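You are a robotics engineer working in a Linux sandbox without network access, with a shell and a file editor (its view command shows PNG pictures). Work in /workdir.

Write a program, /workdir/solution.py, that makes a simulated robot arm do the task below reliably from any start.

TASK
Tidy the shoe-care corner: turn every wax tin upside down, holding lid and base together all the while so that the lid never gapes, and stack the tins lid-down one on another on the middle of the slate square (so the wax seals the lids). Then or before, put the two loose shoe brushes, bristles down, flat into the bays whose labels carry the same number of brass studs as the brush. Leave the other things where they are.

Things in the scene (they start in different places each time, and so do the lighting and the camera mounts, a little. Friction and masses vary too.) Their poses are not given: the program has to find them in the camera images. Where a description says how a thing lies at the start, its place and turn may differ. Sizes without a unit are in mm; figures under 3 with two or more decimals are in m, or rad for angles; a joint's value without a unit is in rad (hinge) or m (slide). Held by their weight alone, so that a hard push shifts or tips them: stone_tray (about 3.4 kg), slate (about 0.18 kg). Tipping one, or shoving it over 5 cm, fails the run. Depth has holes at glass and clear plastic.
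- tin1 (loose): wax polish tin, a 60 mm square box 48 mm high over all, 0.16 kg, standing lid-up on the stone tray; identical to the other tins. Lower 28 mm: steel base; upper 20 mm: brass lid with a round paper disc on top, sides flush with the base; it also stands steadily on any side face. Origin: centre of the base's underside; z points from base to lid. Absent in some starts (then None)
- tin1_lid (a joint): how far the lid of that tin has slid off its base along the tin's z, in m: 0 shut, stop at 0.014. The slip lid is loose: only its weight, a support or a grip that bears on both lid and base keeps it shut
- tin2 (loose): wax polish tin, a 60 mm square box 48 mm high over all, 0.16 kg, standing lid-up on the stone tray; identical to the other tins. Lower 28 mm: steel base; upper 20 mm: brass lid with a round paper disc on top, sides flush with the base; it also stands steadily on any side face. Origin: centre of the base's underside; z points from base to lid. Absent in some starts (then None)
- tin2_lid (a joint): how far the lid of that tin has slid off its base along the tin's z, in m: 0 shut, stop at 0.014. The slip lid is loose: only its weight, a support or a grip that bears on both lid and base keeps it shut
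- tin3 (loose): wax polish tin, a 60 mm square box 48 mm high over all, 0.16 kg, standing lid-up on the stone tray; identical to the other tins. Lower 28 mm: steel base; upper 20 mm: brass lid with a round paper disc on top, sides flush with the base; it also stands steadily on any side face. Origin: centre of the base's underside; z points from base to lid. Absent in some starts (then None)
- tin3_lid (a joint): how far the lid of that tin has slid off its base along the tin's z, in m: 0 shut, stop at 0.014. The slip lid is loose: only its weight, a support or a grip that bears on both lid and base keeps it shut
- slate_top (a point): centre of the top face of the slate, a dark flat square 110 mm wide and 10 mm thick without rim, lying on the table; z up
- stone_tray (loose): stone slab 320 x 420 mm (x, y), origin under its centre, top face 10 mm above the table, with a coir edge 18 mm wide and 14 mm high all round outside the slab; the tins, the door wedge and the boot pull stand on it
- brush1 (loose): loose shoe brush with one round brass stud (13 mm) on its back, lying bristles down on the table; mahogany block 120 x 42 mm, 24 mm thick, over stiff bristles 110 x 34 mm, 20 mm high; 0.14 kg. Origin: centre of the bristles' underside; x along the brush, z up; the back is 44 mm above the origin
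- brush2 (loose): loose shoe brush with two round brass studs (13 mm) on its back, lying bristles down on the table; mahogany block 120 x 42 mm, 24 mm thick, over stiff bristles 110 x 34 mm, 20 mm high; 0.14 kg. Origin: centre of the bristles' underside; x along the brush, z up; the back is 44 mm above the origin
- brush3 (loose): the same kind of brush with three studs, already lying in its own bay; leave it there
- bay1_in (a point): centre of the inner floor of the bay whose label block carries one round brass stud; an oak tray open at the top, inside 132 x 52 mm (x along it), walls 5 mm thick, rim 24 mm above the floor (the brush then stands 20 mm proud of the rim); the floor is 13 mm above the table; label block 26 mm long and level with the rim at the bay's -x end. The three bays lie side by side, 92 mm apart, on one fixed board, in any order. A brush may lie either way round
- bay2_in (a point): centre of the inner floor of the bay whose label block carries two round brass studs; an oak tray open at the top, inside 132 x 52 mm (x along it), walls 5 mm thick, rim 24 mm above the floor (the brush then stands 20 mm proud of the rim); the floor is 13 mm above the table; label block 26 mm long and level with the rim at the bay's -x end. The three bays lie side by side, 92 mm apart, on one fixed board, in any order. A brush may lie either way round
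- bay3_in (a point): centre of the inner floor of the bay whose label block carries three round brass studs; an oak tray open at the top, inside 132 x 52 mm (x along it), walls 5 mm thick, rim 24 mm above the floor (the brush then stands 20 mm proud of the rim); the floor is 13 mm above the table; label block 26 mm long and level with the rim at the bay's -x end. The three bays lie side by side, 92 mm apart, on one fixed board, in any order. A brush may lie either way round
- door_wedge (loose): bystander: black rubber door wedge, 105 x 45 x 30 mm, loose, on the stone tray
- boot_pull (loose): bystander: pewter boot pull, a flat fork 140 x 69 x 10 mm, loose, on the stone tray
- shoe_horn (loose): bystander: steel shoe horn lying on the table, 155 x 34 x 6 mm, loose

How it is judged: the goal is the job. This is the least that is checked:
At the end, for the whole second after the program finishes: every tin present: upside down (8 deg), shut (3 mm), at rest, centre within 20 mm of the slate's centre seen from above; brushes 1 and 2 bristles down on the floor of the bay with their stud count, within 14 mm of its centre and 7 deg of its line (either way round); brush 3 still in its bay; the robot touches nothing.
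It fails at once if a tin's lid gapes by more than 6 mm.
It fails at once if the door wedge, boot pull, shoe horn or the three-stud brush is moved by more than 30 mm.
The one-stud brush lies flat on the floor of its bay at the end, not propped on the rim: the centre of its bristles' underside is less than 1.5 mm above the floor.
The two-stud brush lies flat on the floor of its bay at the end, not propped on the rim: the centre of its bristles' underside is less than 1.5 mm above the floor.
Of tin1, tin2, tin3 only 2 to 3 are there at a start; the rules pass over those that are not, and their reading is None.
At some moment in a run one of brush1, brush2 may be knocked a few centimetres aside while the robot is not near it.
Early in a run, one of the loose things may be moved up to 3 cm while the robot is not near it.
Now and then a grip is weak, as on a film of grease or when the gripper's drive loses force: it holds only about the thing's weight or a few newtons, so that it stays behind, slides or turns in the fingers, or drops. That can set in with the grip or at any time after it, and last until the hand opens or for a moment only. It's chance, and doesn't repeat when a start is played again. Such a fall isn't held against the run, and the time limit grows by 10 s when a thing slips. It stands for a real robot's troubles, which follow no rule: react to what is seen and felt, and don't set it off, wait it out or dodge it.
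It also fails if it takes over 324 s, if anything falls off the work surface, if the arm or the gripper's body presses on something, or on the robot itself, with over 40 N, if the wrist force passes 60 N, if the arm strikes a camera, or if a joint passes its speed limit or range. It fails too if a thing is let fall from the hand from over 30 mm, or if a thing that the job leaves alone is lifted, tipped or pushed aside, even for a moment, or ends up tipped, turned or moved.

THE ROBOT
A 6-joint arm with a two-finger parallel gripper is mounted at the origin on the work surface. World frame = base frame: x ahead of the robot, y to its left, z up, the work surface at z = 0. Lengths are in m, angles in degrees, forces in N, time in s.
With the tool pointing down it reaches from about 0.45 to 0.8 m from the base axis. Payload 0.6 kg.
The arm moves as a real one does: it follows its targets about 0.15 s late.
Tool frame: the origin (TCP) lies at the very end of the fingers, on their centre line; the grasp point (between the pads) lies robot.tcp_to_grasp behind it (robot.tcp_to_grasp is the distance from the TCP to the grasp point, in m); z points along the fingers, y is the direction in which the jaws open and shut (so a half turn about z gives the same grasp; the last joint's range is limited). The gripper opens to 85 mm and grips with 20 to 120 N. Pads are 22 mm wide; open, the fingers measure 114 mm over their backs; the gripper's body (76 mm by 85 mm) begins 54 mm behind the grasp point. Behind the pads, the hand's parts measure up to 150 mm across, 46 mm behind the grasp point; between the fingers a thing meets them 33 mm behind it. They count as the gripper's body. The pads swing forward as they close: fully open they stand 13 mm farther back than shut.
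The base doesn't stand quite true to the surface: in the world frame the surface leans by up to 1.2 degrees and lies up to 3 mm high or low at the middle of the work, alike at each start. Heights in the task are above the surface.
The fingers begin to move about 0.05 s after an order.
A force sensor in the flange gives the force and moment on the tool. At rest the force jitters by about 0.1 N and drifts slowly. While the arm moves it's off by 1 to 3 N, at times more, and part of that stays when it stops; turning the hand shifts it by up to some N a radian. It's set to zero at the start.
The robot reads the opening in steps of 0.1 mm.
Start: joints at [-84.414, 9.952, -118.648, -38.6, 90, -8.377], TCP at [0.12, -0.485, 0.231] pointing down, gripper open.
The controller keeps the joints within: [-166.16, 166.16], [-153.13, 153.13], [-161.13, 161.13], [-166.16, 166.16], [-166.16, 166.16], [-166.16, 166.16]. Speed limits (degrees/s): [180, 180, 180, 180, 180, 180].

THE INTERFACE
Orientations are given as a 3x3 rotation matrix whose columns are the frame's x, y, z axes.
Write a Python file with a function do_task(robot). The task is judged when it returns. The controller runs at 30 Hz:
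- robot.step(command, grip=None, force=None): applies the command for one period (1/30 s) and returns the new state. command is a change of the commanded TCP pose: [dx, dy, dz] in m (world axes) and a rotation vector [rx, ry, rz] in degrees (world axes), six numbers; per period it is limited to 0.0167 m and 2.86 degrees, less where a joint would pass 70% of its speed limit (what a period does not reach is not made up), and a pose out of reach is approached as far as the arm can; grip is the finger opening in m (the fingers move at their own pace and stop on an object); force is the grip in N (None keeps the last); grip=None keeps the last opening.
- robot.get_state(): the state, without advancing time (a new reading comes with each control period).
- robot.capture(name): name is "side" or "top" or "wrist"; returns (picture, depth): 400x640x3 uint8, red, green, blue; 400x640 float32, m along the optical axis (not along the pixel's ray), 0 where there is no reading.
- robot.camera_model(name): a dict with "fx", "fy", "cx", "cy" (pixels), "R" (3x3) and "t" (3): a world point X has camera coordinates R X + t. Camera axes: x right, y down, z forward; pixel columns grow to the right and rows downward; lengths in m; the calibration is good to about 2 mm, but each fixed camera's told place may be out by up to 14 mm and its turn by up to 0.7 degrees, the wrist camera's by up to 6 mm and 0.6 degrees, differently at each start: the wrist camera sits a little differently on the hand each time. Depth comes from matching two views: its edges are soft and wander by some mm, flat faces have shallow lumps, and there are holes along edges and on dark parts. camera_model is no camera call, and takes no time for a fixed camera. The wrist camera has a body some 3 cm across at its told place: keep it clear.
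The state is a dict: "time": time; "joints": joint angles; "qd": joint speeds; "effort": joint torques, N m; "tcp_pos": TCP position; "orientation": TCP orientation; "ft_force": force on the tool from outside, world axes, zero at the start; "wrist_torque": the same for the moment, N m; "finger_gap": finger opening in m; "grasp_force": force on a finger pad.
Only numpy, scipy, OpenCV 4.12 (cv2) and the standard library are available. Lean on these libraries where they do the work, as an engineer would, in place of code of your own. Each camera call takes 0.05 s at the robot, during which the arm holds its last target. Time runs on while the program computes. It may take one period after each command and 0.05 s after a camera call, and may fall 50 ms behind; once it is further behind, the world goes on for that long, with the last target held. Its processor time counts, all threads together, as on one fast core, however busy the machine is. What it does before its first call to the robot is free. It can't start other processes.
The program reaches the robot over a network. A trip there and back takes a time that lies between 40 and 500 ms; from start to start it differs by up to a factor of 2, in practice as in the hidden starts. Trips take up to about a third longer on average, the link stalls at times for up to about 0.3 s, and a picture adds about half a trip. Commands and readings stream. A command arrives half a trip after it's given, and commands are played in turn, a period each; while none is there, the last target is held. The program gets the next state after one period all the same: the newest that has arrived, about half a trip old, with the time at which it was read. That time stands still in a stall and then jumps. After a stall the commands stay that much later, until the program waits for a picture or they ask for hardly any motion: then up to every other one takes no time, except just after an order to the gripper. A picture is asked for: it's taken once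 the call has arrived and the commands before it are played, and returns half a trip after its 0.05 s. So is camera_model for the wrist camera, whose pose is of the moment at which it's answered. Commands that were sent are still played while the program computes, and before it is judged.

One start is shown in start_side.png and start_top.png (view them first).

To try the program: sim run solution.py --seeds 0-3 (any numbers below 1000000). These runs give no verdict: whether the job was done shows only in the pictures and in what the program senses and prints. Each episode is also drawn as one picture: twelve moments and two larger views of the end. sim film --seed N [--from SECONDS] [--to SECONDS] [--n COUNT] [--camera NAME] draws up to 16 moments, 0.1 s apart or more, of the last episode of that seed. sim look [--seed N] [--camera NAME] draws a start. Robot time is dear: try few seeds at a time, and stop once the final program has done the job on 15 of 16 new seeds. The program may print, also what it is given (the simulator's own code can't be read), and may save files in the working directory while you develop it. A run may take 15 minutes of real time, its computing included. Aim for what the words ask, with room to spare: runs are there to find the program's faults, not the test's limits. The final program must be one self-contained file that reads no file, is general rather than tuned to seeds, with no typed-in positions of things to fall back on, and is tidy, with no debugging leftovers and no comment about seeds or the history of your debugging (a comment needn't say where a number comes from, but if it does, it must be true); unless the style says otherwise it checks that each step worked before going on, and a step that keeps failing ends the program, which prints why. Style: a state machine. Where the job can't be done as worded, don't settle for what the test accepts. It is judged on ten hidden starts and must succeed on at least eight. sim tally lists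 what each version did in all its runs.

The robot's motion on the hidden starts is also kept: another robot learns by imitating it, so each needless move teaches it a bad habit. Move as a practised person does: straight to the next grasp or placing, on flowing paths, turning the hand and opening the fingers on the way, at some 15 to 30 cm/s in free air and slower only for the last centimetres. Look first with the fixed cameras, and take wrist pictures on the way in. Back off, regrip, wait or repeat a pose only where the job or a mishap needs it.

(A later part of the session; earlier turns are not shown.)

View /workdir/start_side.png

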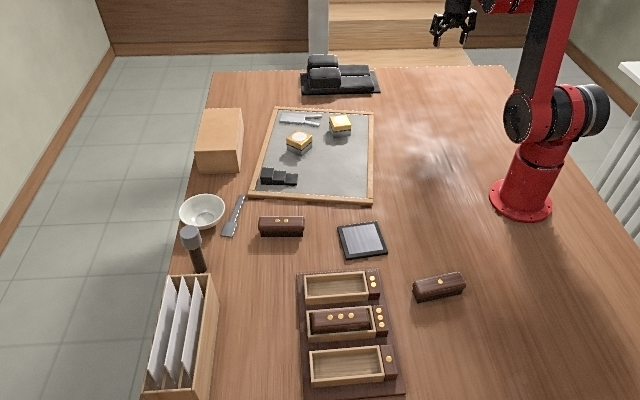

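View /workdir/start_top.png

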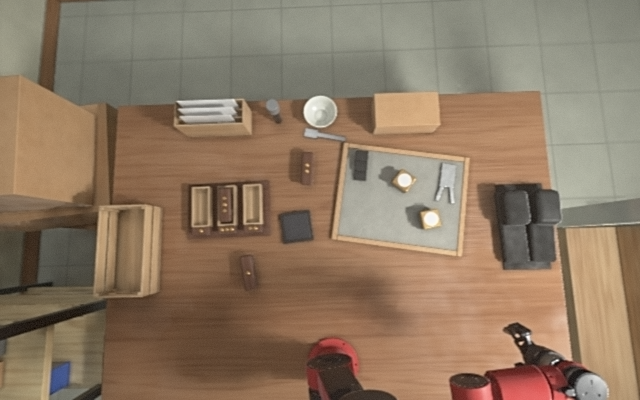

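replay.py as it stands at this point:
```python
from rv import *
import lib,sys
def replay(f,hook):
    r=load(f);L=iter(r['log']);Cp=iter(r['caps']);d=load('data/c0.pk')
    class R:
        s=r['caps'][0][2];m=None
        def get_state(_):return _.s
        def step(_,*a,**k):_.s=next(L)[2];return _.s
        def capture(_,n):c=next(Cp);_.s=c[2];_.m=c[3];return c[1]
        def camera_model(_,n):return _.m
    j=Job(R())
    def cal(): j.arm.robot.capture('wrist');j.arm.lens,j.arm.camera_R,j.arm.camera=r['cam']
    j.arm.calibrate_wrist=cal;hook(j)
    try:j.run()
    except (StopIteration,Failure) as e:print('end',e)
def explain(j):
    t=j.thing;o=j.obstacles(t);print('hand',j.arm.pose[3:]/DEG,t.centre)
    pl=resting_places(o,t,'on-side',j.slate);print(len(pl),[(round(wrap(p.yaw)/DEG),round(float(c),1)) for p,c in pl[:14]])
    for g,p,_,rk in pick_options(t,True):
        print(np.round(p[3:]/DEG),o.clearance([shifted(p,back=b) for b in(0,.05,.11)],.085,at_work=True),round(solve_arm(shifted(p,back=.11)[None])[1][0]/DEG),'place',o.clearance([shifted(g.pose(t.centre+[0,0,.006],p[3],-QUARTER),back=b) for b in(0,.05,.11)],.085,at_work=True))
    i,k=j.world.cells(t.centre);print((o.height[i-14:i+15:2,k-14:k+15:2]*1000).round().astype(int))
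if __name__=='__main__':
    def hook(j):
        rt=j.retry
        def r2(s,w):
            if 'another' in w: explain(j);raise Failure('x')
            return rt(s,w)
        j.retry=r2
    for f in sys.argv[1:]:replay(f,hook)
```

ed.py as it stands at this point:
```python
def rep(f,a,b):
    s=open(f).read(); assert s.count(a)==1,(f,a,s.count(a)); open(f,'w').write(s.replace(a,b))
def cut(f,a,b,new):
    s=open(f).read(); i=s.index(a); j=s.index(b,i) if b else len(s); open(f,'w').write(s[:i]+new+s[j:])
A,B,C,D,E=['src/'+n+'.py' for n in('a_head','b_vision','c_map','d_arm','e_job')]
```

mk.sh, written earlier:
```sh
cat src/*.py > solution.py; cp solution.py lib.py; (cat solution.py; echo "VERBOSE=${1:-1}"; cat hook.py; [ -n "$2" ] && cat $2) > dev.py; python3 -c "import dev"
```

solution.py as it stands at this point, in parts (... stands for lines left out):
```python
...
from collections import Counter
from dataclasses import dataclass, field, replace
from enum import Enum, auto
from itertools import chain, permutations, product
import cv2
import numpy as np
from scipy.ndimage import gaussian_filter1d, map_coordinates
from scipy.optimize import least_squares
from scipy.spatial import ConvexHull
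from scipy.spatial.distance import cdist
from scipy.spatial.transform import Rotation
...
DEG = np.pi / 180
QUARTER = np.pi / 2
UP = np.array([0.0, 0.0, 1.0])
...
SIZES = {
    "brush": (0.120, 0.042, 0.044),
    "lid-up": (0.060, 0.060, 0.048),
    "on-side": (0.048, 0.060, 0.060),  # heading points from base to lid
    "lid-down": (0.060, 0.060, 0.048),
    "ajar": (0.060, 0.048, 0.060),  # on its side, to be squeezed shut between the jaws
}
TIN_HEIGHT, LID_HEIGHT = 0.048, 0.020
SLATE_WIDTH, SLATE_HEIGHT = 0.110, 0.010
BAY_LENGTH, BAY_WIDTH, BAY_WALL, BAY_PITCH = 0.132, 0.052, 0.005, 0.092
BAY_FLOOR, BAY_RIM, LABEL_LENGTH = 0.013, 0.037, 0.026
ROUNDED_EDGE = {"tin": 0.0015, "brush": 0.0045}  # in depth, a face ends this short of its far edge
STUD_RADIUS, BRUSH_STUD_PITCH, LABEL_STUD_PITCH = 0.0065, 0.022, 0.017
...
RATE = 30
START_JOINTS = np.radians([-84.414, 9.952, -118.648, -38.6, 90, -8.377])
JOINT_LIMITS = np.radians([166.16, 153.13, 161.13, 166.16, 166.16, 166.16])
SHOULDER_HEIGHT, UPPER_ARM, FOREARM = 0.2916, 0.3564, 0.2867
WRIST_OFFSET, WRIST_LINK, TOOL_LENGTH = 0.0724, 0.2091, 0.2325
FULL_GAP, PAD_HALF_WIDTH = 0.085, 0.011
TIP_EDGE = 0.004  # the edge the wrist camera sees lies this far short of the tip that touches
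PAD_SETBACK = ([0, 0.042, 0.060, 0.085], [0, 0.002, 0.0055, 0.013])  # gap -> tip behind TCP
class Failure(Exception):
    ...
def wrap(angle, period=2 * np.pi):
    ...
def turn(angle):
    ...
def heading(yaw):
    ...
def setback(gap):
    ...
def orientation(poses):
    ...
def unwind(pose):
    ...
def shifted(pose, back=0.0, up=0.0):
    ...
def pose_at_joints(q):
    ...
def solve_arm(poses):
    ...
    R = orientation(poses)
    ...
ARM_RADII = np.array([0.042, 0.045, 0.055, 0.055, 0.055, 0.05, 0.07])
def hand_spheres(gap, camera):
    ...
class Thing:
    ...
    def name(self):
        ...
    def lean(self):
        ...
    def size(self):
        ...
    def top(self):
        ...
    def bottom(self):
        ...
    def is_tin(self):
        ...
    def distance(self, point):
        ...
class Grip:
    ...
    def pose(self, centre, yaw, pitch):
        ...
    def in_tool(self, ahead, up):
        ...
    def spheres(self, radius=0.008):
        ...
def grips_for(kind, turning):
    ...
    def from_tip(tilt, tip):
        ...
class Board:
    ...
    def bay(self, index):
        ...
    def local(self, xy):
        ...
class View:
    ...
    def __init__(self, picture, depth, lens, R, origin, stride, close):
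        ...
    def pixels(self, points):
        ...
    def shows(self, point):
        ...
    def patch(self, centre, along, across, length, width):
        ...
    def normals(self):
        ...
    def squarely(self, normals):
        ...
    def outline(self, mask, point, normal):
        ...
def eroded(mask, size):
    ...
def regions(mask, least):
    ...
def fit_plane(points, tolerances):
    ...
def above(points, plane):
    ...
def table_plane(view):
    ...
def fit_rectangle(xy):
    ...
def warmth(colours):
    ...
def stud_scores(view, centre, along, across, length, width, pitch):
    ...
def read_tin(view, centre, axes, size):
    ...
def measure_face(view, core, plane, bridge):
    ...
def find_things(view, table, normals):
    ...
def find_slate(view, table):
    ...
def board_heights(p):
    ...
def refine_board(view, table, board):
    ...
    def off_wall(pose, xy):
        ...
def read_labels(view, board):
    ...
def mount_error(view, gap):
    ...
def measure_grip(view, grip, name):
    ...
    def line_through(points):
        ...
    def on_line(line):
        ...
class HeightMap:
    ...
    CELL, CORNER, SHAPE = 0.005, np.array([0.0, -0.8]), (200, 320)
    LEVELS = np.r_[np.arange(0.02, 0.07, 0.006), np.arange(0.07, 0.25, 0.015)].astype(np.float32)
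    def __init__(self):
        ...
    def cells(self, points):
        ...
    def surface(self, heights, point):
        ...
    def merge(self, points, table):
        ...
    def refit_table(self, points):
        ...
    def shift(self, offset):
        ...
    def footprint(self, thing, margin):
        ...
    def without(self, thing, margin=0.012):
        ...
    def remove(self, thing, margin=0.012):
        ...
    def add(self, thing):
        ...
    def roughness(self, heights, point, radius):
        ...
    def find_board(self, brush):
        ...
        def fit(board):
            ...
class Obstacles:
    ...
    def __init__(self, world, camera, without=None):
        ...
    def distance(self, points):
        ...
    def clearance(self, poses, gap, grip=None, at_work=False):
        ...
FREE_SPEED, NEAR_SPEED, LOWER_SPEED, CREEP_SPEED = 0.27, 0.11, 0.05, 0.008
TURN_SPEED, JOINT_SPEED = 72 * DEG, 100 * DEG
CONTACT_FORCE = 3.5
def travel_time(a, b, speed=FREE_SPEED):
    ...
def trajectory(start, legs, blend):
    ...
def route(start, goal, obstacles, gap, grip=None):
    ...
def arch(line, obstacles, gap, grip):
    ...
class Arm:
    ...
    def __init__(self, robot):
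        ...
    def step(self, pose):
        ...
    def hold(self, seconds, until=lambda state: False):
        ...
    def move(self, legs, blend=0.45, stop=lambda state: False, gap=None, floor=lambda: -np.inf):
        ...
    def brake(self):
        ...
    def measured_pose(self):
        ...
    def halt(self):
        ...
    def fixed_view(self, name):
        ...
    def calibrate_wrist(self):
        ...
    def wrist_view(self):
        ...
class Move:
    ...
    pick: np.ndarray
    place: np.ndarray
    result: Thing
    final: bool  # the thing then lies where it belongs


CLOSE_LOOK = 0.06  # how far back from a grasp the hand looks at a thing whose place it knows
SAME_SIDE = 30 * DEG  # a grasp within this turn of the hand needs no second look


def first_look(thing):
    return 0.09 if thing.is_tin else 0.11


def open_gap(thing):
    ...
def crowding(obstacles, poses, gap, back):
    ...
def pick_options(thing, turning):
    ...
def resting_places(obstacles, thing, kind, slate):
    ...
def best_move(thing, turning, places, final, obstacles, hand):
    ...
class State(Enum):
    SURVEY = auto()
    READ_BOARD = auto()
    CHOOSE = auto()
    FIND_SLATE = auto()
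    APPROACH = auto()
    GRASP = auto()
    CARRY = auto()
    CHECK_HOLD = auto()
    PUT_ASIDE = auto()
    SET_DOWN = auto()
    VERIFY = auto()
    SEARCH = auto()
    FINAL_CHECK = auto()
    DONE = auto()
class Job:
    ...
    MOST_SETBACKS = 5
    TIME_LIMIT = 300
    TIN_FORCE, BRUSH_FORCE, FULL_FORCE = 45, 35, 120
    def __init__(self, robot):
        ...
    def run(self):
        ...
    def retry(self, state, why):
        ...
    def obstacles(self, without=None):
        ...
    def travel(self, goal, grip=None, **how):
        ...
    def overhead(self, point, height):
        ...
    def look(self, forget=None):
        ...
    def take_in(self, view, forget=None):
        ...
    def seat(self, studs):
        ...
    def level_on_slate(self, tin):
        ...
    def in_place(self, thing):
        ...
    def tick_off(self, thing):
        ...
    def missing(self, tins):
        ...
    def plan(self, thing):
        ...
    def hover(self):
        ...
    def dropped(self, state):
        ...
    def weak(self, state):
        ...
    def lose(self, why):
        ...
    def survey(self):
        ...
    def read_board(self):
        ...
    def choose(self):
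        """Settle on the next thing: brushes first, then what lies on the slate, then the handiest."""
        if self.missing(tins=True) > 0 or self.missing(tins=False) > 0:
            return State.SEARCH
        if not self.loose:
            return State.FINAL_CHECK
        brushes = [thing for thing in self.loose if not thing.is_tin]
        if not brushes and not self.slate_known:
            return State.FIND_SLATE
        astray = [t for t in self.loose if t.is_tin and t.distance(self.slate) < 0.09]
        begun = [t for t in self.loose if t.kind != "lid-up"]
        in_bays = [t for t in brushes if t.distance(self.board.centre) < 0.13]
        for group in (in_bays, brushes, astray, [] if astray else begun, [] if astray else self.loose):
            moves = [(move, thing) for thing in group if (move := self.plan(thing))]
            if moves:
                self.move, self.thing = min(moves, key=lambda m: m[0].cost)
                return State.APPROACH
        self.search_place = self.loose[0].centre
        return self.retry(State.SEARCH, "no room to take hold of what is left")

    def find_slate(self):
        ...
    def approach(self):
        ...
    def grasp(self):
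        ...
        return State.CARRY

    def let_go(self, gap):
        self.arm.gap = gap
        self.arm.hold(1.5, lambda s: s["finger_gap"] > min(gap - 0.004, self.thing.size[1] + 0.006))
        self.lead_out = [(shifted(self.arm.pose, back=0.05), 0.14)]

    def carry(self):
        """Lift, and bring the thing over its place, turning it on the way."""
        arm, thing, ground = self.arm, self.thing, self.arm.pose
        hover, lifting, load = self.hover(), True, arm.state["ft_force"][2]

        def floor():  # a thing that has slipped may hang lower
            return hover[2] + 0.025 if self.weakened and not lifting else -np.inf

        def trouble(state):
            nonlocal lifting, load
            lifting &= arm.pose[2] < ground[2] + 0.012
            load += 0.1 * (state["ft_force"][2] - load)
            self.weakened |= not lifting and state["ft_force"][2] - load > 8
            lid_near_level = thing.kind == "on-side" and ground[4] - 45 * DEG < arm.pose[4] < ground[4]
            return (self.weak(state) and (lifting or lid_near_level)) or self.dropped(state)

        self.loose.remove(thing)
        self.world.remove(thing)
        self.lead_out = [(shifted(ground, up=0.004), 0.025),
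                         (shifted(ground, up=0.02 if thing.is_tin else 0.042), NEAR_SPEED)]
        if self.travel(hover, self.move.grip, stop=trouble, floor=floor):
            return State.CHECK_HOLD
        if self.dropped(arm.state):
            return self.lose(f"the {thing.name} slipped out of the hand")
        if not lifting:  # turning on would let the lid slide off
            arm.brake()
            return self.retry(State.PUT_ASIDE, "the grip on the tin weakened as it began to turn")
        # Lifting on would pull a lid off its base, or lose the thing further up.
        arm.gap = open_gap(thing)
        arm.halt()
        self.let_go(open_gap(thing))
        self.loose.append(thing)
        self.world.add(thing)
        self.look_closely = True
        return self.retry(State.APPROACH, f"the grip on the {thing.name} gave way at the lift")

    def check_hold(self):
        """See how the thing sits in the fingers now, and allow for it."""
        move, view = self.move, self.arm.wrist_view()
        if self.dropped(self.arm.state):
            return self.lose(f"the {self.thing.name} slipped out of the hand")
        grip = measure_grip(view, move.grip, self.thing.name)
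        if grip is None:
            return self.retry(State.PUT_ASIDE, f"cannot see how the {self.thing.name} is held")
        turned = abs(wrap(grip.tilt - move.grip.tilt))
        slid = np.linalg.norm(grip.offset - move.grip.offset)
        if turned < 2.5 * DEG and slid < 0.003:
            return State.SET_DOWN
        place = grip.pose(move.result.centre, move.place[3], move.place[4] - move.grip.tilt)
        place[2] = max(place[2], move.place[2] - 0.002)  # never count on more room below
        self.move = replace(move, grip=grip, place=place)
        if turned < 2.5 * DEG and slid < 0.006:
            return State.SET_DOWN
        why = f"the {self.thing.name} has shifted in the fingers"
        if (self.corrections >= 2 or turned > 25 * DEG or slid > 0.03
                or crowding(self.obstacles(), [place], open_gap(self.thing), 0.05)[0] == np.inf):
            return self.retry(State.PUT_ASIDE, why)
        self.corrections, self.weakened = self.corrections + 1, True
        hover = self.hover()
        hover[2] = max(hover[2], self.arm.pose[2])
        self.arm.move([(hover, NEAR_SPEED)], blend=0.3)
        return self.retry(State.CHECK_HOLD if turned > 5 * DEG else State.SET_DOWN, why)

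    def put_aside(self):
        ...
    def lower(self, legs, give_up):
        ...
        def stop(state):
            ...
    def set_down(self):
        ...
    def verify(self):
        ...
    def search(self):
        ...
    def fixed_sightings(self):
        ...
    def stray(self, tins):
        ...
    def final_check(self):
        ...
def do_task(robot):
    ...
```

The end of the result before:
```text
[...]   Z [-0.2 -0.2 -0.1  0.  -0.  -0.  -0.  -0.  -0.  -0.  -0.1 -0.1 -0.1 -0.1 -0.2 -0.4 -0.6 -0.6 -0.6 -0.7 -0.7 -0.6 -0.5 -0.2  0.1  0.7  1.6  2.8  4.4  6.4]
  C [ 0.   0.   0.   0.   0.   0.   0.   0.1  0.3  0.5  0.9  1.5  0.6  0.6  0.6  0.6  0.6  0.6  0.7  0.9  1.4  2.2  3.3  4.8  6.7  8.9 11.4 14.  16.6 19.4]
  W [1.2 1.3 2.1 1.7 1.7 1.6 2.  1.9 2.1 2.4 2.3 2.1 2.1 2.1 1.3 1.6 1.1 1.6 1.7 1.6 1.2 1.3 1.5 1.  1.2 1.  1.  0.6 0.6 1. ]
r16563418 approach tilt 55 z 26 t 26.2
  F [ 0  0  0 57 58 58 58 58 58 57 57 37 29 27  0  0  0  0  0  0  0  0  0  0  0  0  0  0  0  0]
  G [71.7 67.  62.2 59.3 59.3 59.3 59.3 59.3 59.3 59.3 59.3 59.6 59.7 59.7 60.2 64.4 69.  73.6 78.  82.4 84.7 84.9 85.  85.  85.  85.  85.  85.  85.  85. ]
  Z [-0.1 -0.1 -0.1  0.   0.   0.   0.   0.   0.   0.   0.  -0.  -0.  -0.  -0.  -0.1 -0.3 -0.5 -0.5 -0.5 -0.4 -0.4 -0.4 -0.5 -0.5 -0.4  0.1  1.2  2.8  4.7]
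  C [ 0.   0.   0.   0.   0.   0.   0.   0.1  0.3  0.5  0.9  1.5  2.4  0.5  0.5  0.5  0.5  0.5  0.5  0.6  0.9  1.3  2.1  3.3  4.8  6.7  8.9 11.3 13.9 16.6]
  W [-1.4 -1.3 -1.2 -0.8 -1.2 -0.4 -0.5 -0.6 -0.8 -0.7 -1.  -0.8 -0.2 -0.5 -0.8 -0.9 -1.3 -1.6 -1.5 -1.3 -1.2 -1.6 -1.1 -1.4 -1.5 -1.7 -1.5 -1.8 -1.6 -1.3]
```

```bash
cd /workdir && cat > t13.py <<'EOF'
from replay import *
def hook(j):
    pl=j.plan
    def p2(t):
        m=pl(t)
        if m is None and not t.is_tin:
            o=j.obstacles(t);print(t,j.board)
            for g,p,_,rk in pick_options(t,False):
                P=np.array([shifted(p,back=b) for b in(0,.055,.11)])
                print(p,o.clearance(P,.064,at_work=True),solve_arm(P)[1]/DEG)
                for st in(1,2):
                  for sp in(0,np.pi):
                    q=g.pose(j.seat(st),j.board.yaw+sp,0);P=np.array([shifted(q,back=b) for b in(0,.04,.08)]);print('   ',st,q,o.clearance(P,.064,at_work=True),solve_arm(P)[1]/DEG)
            i,k=j.world.cells(t.centre);print((o.height[i-14:i+25:1,k-14:k+15:1]*1000).round().astype(int))
            raise Failure('x')
        return m
    j.plan=p2
np.set_printoptions(threshold=99999,linewidth=200,precision=4)
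replay('data/r17174359.pk',hook)
EOF
python3 t13.py
```

```text
Thing(kind='brush', centre=array([0.355 , 0.2761, 0.0236]), yaw=np.float64(0.21656008749174938), normal=array([0., 0., 1.]), studs=0) Board(centre=array([0.5398, 0.3354, 0.0152]), yaw=np.float64(0.03989583261973516), slope=array([0.0031, 0.0028]), labels=(1, 2, 3))
[0.355  0.2761 0.0276 0.2166 0.    ] [-0.0242  0.068   0.123 ] [17.3657 17.1781 19.4952]
    1 [0.5435 0.2435 0.0409 0.0399 0.    ] [0.0317 0.0712 0.111 ] [46.4504 46.4884 47.3572]
    1 [0.5435 0.2435 0.0409 3.1815 0.    ] [-1. -1. -1.] [-1.9759 -1.9759 -1.9759]
    2 [0.5398 0.3354 0.0412 0.0399 0.    ] [0.0255 0.0589 0.0946] [54.4897 54.5287 55.3202]
    2 [0.5398 0.3354 0.0412 3.1815 0.    ] [0.0255 0.0589 0.0946] [6.1876 6.1876 6.1876]
[0.355  0.2761 0.0276 3.3582 0.    ] [-1. -1. -1.] [-0.6354 -0.6354 -0.6354]
    1 [0.5435 0.2435 0.0409 0.0399 0.    ] [0.0317 0.0712 0.111 ] [46.4504 46.4884 47.3572]
    1 [0.5435 0.2435 0.0409 3.1815 0.    ] [-1. -1. -1.] [-1.9759 -1.9759 -1.9759]
    2 [0.5398 0.3354 0.0412 0.0399 0.    ] [0.0255 0.0589 0.0946] [54.4897 54.5287 55.3202]
    2 [0.5398 0.3354 0.0412 3.1815 0.    ] [0.0255 0.0589 0.0946] [6.1876 6.1876 6.1876]
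[ 0.3545  0.276   0.0305  0.2166 -0.2618] [-0.0207  0.0668  0.1204] [29.3942 33.4978 38.6428]
    1 [ 0.543   0.2435  0.0438  0.0399 -0.2618] [0.0341 0.0716 0.1098] [59.1273 61.91   65.284 ]
    1 [ 0.544   0.2435  0.0438  3.1815 -0.2618] [-1. -1. -1.] [-0.869  -0.5579 -0.235 ]
    2 [ 0.5393  0.3354  0.0441  0.0399 -0.2618] [0.0264 0.0587 0.093 ] [66.3805 64.866  60.3001]
    2 [ 0.5403  0.3354  0.0441  3.1815 -0.2618] [0.0238 0.0576 0.0945] [7.74   8.1751 8.6243]
[ 0.3555  0.2762  0.0305  3.3582 -0.2618] [-1.     -1.      0.1213] [1.2268 1.9002 2.6218]
    1 [ 0.543   0.2435  0.0438  0.0399 -0.2618] [0.0341 0.0716 0.1098] [59.1273 61.91   65.284 ]
    1 [ 0.544   0.2435  0.0438  3.1815 -0.2618] [-1. -1. -1.] [-0.869  -0.5579 -0.235 ]
    2 [ 0.5393  0.3354  0.0441  0.0399 -0.2618] [0.0264 0.0587 0.093 ] [66.3805 64.866  60.3001]
    2 [ 0.5403  0.3354  0.0441  3.1815 -0.2618] [0.0238 0.0576 0.0945] [7.74   8.1751 8.6243]
[[ 2  1  2  2  2  2  0  2  0  0  0  1  1  1  1  1  1  0  1  0  0  1  1  0  0  0  1  1  1]
 [ 2  3  1  0  5  0  3  0  0  1  0  0  1  0  1  0  0  0  1  0  1  1  1  1  0  0  0  1  2]
 [ 1  0  3  0  3  1  1  1  1  1  0  0  0  1  0  1  0  0  1  2  1  1  0  1  0  0  0  1  2]
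 [ 2  4  2  1  2  4  1  0  1  1  1  1  1  0  0  0  0  1  1  2  0  1  0  1  0  0  0  1  1]
 [ 1  1  1  0  5  4  1  1  1  1  1  1  1  1  0  0  1  1  1  1  1  0  1  0  0  0  0  1  0]
 [ 1  0  0  0  3  0  1  1  1  1  1  1  0  0  0  1  1  0  1  1  0  1  0  0  1  0  1  1  1]
 [ 1  0  0  0  2  5  1  1  1  1  1  1  0  0  0  1  0  0  1  0  0  0  0  1  0  1  1  1  1]
 [ 2  0  0  0 43 45  1  1  1  1  1  1  0  1  1  1  1  1  0  0  0  1  1  1  1  1  0  0  0]
 [ 0  1  3  0  0 45 45  1  1  1  1  1  1  1  0  0  0  0  1  1  0  1  1  1  1  0  0  0  1]
 [ 1  0  0  1  0 44 45  1  1  1  1  1  1  1  1  0  1  1  0  0  2  1  1  1  1  0  0  1  1]
 [ 1  1  0  1  3 44 44  1  1  1  1  1  1  1  0  1  0  0  0  1  1  1  0  1  0  1  1  0  1]
 [ 2  1  4  1  3 43 44  1  1  1  1  1  1  0  0  1  0  1  1  1  1  1  1  0  1  0  1  1  2]
 [ 2  0  0  0  0 43 44 44  1  1  1  1  1  1  0  1  1  1  0  1  1  1  1  1  1  1  1  2  1]
 [ 1  1  4  0  4 43 45 45  1  1  1  1  1  0  0  0  0  0  1  0  1  1  1  0  1  1  1  2  1]
 [ 2  1  0  3  6  1 44 45  1  1  1  1  1  0  0  0  0  1  1  0  0  0  0  1  0  1  1  1  1]
 [ 1  1  0  0  5  1 44 44  1  1  1  1  1  1  1  1  0  1  1  0  1  1  0  0  1  0  1  0  0]
 [ 1  0  1  3  3  5 44 44  1  1  1  1  1  1  1  1  1  1  1  0  1  1  1  0  1  0  0  1  1]
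 [ 0  0  1  0  1  1 44 45 44  1  1  1  1  1  0  1  1  1  1  1  1  0  0  1  0  2  0  1  1]
 [ 0  1  2  1  1  0 45 44 44  1  1  1  1  1  0  1  1  1  1  1  0  0  0  1  1  1  1  0  1]
 [ 1  2  2  0  0  2 44 45 44  1  1  1  1  1  0  1  1  1  1  1  1  0  0  0  2  1  0  1  1]
 [ 0  1  2  0  2  0 43 44 43  1  1  1  1  1  0  0  1  1  1  0  0  1  1  1  0  1  0  1  1]
 [ 1  0  1  1  2  1 41 45 44 44  1  1  1  1  1  1  1  1  0  1  1  1  0  1  1  1  1  1  1]
 [ 1  1  1  0  2  1  1 44 45 45  1  1  1  1  0  0  1  1  1  1  1  1  1  1  1  1  2  2  2]
 [ 0  1  1  2  3  0  0 43 44 45  1  1  1  1  1  1  1  1  0  1  1  0  1  1  1  1  1  1  2]
 [ 1  0  1  0  0  2  1 42 45 45  1  1  1  1  1  1  1  1  1  0  0  0  0  0  1  1  1  1  0]
 [ 0  0  1  1  1  0  0 45 44 45  1  1  1  1  1  1  1  1  1  0  1  0  1  0  1  1  2  1  0]
 [ 0  0  1  2  1  0  2 43 45 44 44  1  1  1  1  1  1  0  1  1  1  1  0  0  1  1  0  1  1]
 [ 1  1  0  1  0  0  1 42 43 44 42  1  1  1  1  1  1  1  1  1  1  1  1  1  0  0  1  1  0]
 [ 1  0  0  0  2  1  3  1  1  1  0  1  1  1  1  1  1  1  2  9  3  3  5  0  0  3  0  1  2]
 [ 4  6  8  6  1  3  3  5  2  1  2  1  1  1  5  5  6  5  7  8  4  5  7  2  7  2  2  3  3]
 [ 7  7  3  7  7  4  5  4  8  6  4  8  8  8  9  8  9  9  8  9 12 10 11 13 12  8 11  7 10]
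 [11 13 14 13 12  8 10 10 14  5 13  8 10  9  9  9 10  9 12  9 17 17 26 24 20 17 19 18 14]
 [18 19 18 15 18 19 13 18 19 21 23 28 28  8  9 10  8  9 10 24 33 42 37 37 37 38 39 39 37]
 [19 31 37 38 37 38 38 37 37 37 38 38 37 38 10  9  9  8  8 25 38 39 38 39 39 39 39 39 39]
 [17 34 38 38 37 38 39 39 38 38 38 38 38 38  8  9  9  8  7 27 38 38 38 40 40 39 39 39 39]
 [17 31 38 38 37 39 39 39 38 38 37 37 38 37  8  9  8  9  8 31 37 38 37 39 39 39 40 39 38]
 [19 32 38 38 38 38 38 39 38 38 38 38 37 37  9  9  9  9  9 25 37 37 38 38 38 38 38 38 38]
 [17 37 38 37 38 39 38 38 37 38 38 37 38 36  9  9  9  9  8 31 37 38 37 37 37 38 37 37 38]
 [21 37 38 38 38 38 37 38 38 38 38 37 38 37 11  9  9  8  9 28 37 36 37 37 37 37 38 37 36]]
end x
```

```bash
cd /workdir && cat > p17.py <<'EOF'
from ed import *
rep(E,'''        for group in (in_bays, brushes, astray, [] if astray else begun, [] if astray else self.loose):
''','''        groups = [in_bays, brushes] if brushes else [astray] if astray else [begun, self.loose]
        for group in groups:
''')
rep(E,'''        self.search_place = self.loose[0].centre
        return self.retry(State.SEARCH, "no room to take hold of what is left")''','''        self.search_place = groups[-1][0].centre
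        return self.retry(State.SEARCH, "no room to take hold of the next thing, or it has been moved")''')
rep(E,'''SAME_SIDE = 30 * DEG''','''LOW_TURN, LOW_HEIGHT = 65 * DEG, 0.003  # a tin is tipped this far, this high above the ground
SAME_SIDE = 30 * DEG''')
rep(E,'''    def carry(self):
        """Lift, and bring the thing over its place, turning it on the way."""
        arm, thing, ground = self.arm, self.thing, self.arm.pose
        hover, lifting, load = self.hover(), True, arm.state["ft_force"][2]

        def floor():  # a thing that has slipped may hang lower
            return hover[2] + 0.025 if self.weakened and not lifting else -np.inf
''','''    def lift_off(self):
        """The first legs of a carry.  A tin that stands lid-up is tipped with its lowest edge just
        above the ground: should the grip weaken, its base has hardly any way to fall."""
        thing, move = self.thing, self.move
        if thing.kind == "lid-up" and move.result.kind == "on-side" and thing.lean < 3 * DEG:
            angles = np.linspace(0, LOW_TURN, 9)
            rises = (thing.size[0] * np.sin(angles) + thing.size[2] * (np.cos(angles) - 1)) / 2
            poses = [move.grip.pose(thing.centre + UP * (LOW_HEIGHT + rise), move.pick[3], -angle)
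                     for rise, angle in zip(rises, angles)]
            if self.obstacles().clearance(poses, thing.size[1], at_work=True).min() > 0.005:
                return [(poses[0], 0.025)] + [(pose, NEAR_SPEED) for pose in poses[1:]]
        return [(shifted(move.pick, up=0.004), 0.025),
                (shifted(move.pick, up=0.02 if thing.is_tin else 0.042), NEAR_SPEED)]

    def carry(self):
        """Lift, and bring the thing over its place, turning it on the way."""
        arm, thing, ground = self.arm, self.thing, self.arm.pose
        hover, lifting, load = self.hover(), True, arm.state["ft_force"][2]
        self.loose.remove(thing)
        self.world.remove(thing)
        self.lead_out = self.lift_off()
        tipped = self.lead_out[-1][0][4]

        def floor():  # a thing that has slipped may hang lower
            clear = not lifting and (tipped == ground[4] or arm.pose[4] < tipped)
            return hover[2] + 0.025 if self.weakened and clear else -np.inf
''')
rep(E,'''        self.loose.remove(thing)
        self.world.remove(thing)
        self.lead_out = [(shifted(ground, up=0.004), 0.025),
                         (shifted(ground, up=0.02 if thing.is_tin else 0.042), NEAR_SPEED)]
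        if self.travel(hover''','''        if self.travel(hover''')
rep(E,'''        move, view = self.move, self.arm.wrist_view()
''','''        move, view = self.move, self.arm.wrist_view()
        if self.weakened and not self.corrections:
            print(f"{self.arm.state['time']:.1f} s: the grip on the {self.thing.name} weakened on the way")
''')
EOF
python3 p17.py; sh mk.sh 0; cat > t14.py <<'EOF'
import pickle,sys,numpy as np
from lib import *
np.set_printoptions(precision=1,suppress=True,linewidth=220)
for f in sys.argv[1:]:
    L=pickle.load(open(f,'rb'))['log']
    for i in range(1,len(L)):
        if L[i][0]=='carry' and L[i-1][0]=='grasp' and L[i][1][4]>.5 and L[i][1][2]<.038:
            j=i
            while L[j][0]=='carry': j+=1
            s0=L[i+2][2];t0=np.arctan2(s0['orientation'][2,0],-s0['orientation'][2,2])
            g=min(grips_for('lid-up',True),key=lambda g:abs(g.tilt-t0))
            out=[]
            for _,p,s in L[i+2:j+6:3]:
                R=s['orientation'];t=np.arctan2(R[2,0],-R[2,2])-t0
                z=s['tcp_pos'][2]-s0['tcp_pos'][2]+min((turn(t)@(np.array(c)-g.offset))[1] for c in product((-.03,.03),(-.024,.024)))+.024+g.offset[1]
                out.append((-t/DEG,z*1000,s['ft_force'][2]-s0['ft_force'][2]))
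            o=np.array(out).T;print(f,round(s0['time'],1));print(' th',o[0]);print(' z ',o[1]);print(' F ',o[2])
EOF
sim run dev.py --seeds 200,207,208,209 | tee out.txt | grep -v drawn;  python3 t14.py $(grep -o 'data/r.*pk' out.txt)
```

```text
seed 200: ran (71.63 s, 1.03 s of it while the program computed)
  peaks (forces smoothed over 0.04 s; joint_speed as a share of its limit): {'wrist_N': 9.56, 'joint_speed': 0.56}
  printed:
    12.6 s: no room to take hold of the next thing, or it has been moved
    Done: the brushes lie in their bays and the tins are stacked lid-down on the slate.
    data/r17456163.pk
    clear r150 a106 c13 s128 c10 f103 a36 c-0 a23 c14 a26 c1 a23 c18 a35 c1 a21 c16
    weak []
    sd [['1.', '7.7'], ['0.2', '7.9'], ['3.2', '9.5'], ['1.', '11.1'], ['2.7', '8.6'], ['1.1', '8.1'], ['1.7', '5.7'], ['0.9', '9.0']]
    ch []
    vf [' [-0.6  0.  -1.3]', ' [-1.7 -0.  -0.9]', ' [ 0.7 -0.5 -0.5]', ' [ 0.4  1.6 -0.4]', ' [ 2.4 -0.2 -0.2]']
seed 207: ran (71.63 s, 1.04 s of it while the program computed)
  peaks (forces smoothed over 0.04 s; joint_speed as a share of its limit): {'wrist_N': 16.36, 'joint_speed': 0.54}
  printed:
    Done: the brushes lie in their bays and the tins are stacked lid-down on the slate.
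    data/r17450592.pk
    clear r150 a111 c10 a90 c13 f103 a58 c-0 a21 c11 a33 c-1 a21 c15 a59 c0 a19 c18
    weak [(28.5, 'set_down', 41, -35)]
    sd [['-0.3', '6.6'], ['0.3', '8.3'], ['1.2', '18.7'], ['-0.5', '12.0'], ['-1.9', '7.2'], ['-0.4', '8.9'], ['-2.4', '5.9'], ['-0.3', '9.2']]
    ch [' [0.4 3.2] -0.6']
    vf [' [-0.2 -0.4 -0.9]', ' [-0.1 -0.  -1. ]', ' [ 0.1 -1.9 -1.5]', ' [ 0.7 -1.9 -1.5]', ' [ 0.5 -2.4 -1.7]']
seed 208: ran (58.06 s, 0.78 s of it while the program computed)
  peaks (forces smoothed over 0.04 s; joint_speed as a share of its limit): {'wrist_N': 8.34, 'joint_speed': 0.59}
  printed:
    35.9 s: the grip on the tin weakened on the way
    36.3 s: the tin has shifted in the fingers
    Done: the brushes lie in their bays and the tins are stacked lid-down on the slate.
    data/r17441716.pk
    clear r150 a111 c9 a88 c15 f105 a47 c1 a22 c17 a44 c0 a21 c17
    weak [(34.5, 'carry', 64, 4)]
    sd [['0.8', '7.1'], ['-0.5', '8.7'], ['2.8', '8.9'], ['2.3', '9.9'], ['-0.4', '7.3'], ['-0.2', '9.2']]
    ch [' [-2.  1.] -8.2']
    vf [' [ 0.1 -0.7 -0.7]', ' [ 0.3 -0.6 -1.5]', ' [3.2 0.7 0.1]', ' [ 1.2 -1.9 -0.9]']
seed 209: ran (67.4 s, 0.8 s of it while the program computed)
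  peaks (forces smoothed over 0.04 s; joint_speed as a share of its limit): {'wrist_N': 11.13, 'joint_speed': 0.57}
  printed:
    16.9 s: the grip on the brush gave way at the lift
    19.6 s: the grip on the brush gave way at the lift
    50.3 s: the grip on the tin gave way at the lift
    Done: the brushes lie in their bays and the tins are stacked lid-down on the slate.
    data/r17447487.pk
    clear r144 a109 c14 a93 a49 a48 c14 f94 a27 c1 a18 c17 a39 a21 c1 a21 c14
    weak [(16.8, 'carry', 30, 0), (19.4, 'carry', 29, 0), (50.1, 'carry', 21, 35)]
    sd [['-0.8', '7.5'], ['-0.3', '7.7'], ['0.3', '8.4'], ['1.7', '12.1'], ['0.7', '10.1'], ['1.8', '9.0']]
    ch []
    vf [' [-0.2 -0.1 -2.3]', ' [-0.1 -0.5 -2.3]', ' [-0.5  1.  -0.3]', ' [ 0.1  1.3 -0.3]']
4 run
data/r17456163.pk 26.5
 th [-0.  -0.  -0.  -0.   0.2  1.9  5.8 11.6 18.3 25.3 32.5 39.6 46.8 54.  61.3 68.5 75.7 82.1 86.5 89.9]
 z  [ 0.  -0.  -0.  -0.  -0.1 -0.   0.1  0.3  0.5  0.8  1.   1.2  1.5  1.7  2.   2.4  4.2  8.3 11.9 16.3]
 F  [ 0.   0.3  0.7  0.9 -0.1 -0.7 -1.  -0.9 -0.8  0.7  0.7  1.7  1.6  1.7  1.1 -4.9 -5.4 -5.3 -5.5 -4.5]
data/r17456163.pk 42.7
 th [-0.  -0.   0.   0.7  3.2  8.  14.3 21.2 28.4 35.5 42.7 49.9 57.1 64.3 71.5 78.4 84.1 87.6 89.1 89.9]
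 z  [ 0.   0.  -0.  -0.1  0.   0.2  0.3  0.5  0.7  1.   1.1  1.4  1.6  1.9  3.9  7.6 11.  13.5 15.  17. ]
 F  [ 0.   0.2  1.1  0.5 -1.  -0.1 -0.3 -1.4 -0.4 -0.1 -1.4 -1.7 -2.  -5.4 -6.  -6.1 -5.3 -5.6 -5.4 -4.8]
data/r17456163.pk 58.1
 th [-0.  -0.   0.   0.7  3.2  8.1 14.4 21.3 28.3 35.3 42.2 49.  55.7 62.2 68.6 75.  80.9 85.7 88.6 90. ]
 z  [ 0.  -0.  -0.  -0.2 -0.2 -0.   0.2  0.3  0.4  0.6  0.7  0.7  0.9  1.   1.2  2.6  6.3  9.1 10.6 15. ]
 F  [ 0.   0.5  2.   2.3  2.8  0.9 -0.6  0.3  1.3  0.9  1.2  2.2  1.4 -0.7 -2.6 -2.9 -3.6 -3.9 -2.1 -1.5]
data/r17450592.pk 25.5
 th [-0.  -0.   0.   0.5  2.5  6.8 12.9 19.7 26.8 34.  41.1 48.3 55.5 62.7 69.9 77.  83.1 87.2 89.2 90. ]
 z  [ 0.  -0.  -0.  -0.1 -0.1 -0.1 -0.  -0.  -0.  -0.1 -0.3 -0.4 -0.5 -0.3  1.7  5.2  9.2 12.5 14.4 16.5]
 F  [ 0.   0.3  0.7 -0.4 -1.2 -2.  -2.2 -1.5 -2.  -2.3 -2.2 -0.5 -1.2 -2.6 -3.4 -3.4 -3.2 -4.3 -4.5 -4.3]
data/r17450592.pk 41.4
 th [-0.  -0.   0.   0.4  2.4  6.7 12.8 19.7 26.7 33.9 41.1 48.2 55.5 62.7 69.9 76.9 83.  87.2 89.1 90. ]
 z  [ 0.  -0.  -0.  -0.1 -0.2 -0.1  0.   0.1  0.1 -0.3 -0.5 -0.8 -1.  -0.8  1.2  5.8 10.  12.6 14.2 16.7]
 F  [ 0.   0.4  0.4  0.1  1.4 -0.4 -0.9 -0.8 -0.7 -0.1 -0.4 -1.  -1.2 -1.3 -1.7 -1.7 -3.1 -2.9 -3.  -3. ]
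data/r17450592.pk 57.2
 th [-0.  -0.  -0.   0.4  2.4  6.7 12.8 19.7 26.8 33.9 41.1 48.3 55.5 62.7 69.9 77.  83.1 87.2 89.1 90. ]
 z  [ 0.  -0.   0.  -0.1 -0.2 -0.2 -0.1 -0.1 -0.2 -0.4 -0.7 -1.  -1.2 -0.9  1.2  4.6  9.7 12.9 14.2 16.6]
 F  [ 0.   0.4  0.6  0.3 -0.6 -1.3 -1.5 -1.6 -2.6 -1.1 -0.4  0.1 -1.5 -2.  -0.9 -2.8 -3.3 -3.7 -3.6 -3.9]
data/r17441716.pk 26.5
 th [-0.  -0.   0.   0.5  2.7  7.2 13.3 20.2 27.2 34.3 41.5 48.6 55.8 63.1 70.5 77.5 83.5 87.4 89.3 90. ]
 z  [ 0.   0.  -0.  -0.1 -0.1  0.1  0.3  0.5  0.7  0.9  1.   1.2  1.4  1.7  2.2  5.   9.4 12.1 13.5 16.4]
 F  [ 0.   0.3  0.8  0.2 -0.5 -0.9 -2.2 -3.9 -2.5 -1.1 -2.3 -0.  -0.5 -1.5 -5.6 -6.9 -6.2 -6.8 -7.2 -6.9]
data/r17441716.pk 44.3
 th [-0.  -0.   0.   0.5  2.7  7.1 13.3 20.2 27.3 34.5 41.6 48.8 56.  63.  69.5 75.8 81.7 86.2 88.7 89.9]
 z  [ 0.   0.  -0.  -0.1 -0.2 -0.2 -0.1 -0.1 -0.2 -0.4 -0.5 -0.6 -0.6 -0.1  2.1  5.2  8.4 11.  12.6 16.7]
 F  [ 0.   0.5  0.7  1.6  0.4 -0.3 -1.5 -2.4 -1.6 -4.1 -3.7 -2.8 -5.2 -6.4 -5.7 -6.8 -6.1 -6.1 -7.3 -6.3]
data/r17447487.pk 34.2
 th [-0.  -0.  -0.   0.2  1.7  5.1 10.4 16.8 23.7 30.8 37.9 45.1 52.3 59.5 66.7 73.8 80.4 85.4 88.2 89.8]
 z  [ 0.  -0.  -0.  -0.   0.1  0.2  0.5  0.9  1.1  1.2  1.3  1.4  2.2  3.5  4.8  8.  11.5 14.1 15.9 18.2]
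 F  [ 0.   0.3  0.2 -0.1 -2.3 -2.2 -2.9 -2.4 -2.6 -1.2 -0.1 -0.3 -0.3  0.8  1.3  1.7  1.5  0.6  1.8  1.9]
data/r17447487.pk 50.0
 th [-0.  -0.  -0.  -0.1 -0.1 -0.1]
 z  [ 0.  -0.  -0.2 -0.7 -0.5 -0.4]
 F  [ 0.  -4.7 -5.8 -6.5 -6.2 -6.7]
data/r17447487.pk 52.8
 th [-0.   0.   0.   0.2  1.6  5.  10.  15.4 21.  26.5 31.7 36.8 41.8 46.8 52.  57.2 62.1 66.4 70.2 73.6 76.8 79.7 82.2 84.4 86.3 87.9 88.9 89.8]
 z  [ 0.   0.   0.  -0.   0.1  0.4  0.7  0.5  1.1  1.4  1.5  1.6  1.7  1.8  1.9  1.7  1.8  3.8  7.6 10.2 12.6 14.7 16.6 17.8 18.  17.4 16.9 16.5]
 F  [ 0.  -0.1 -0.7 -1.5 -4.6 -6.9 -6.3 -5.  -3.5 -3.9 -2.6 -3.7 -4.1 -3.7 -2.6 -2.6 -1.2 -2.5 -1.8 -1.4 -1.7 -2.3 -1.  -1.8 -1.3 -1.5 -1.5 -1.4]
```

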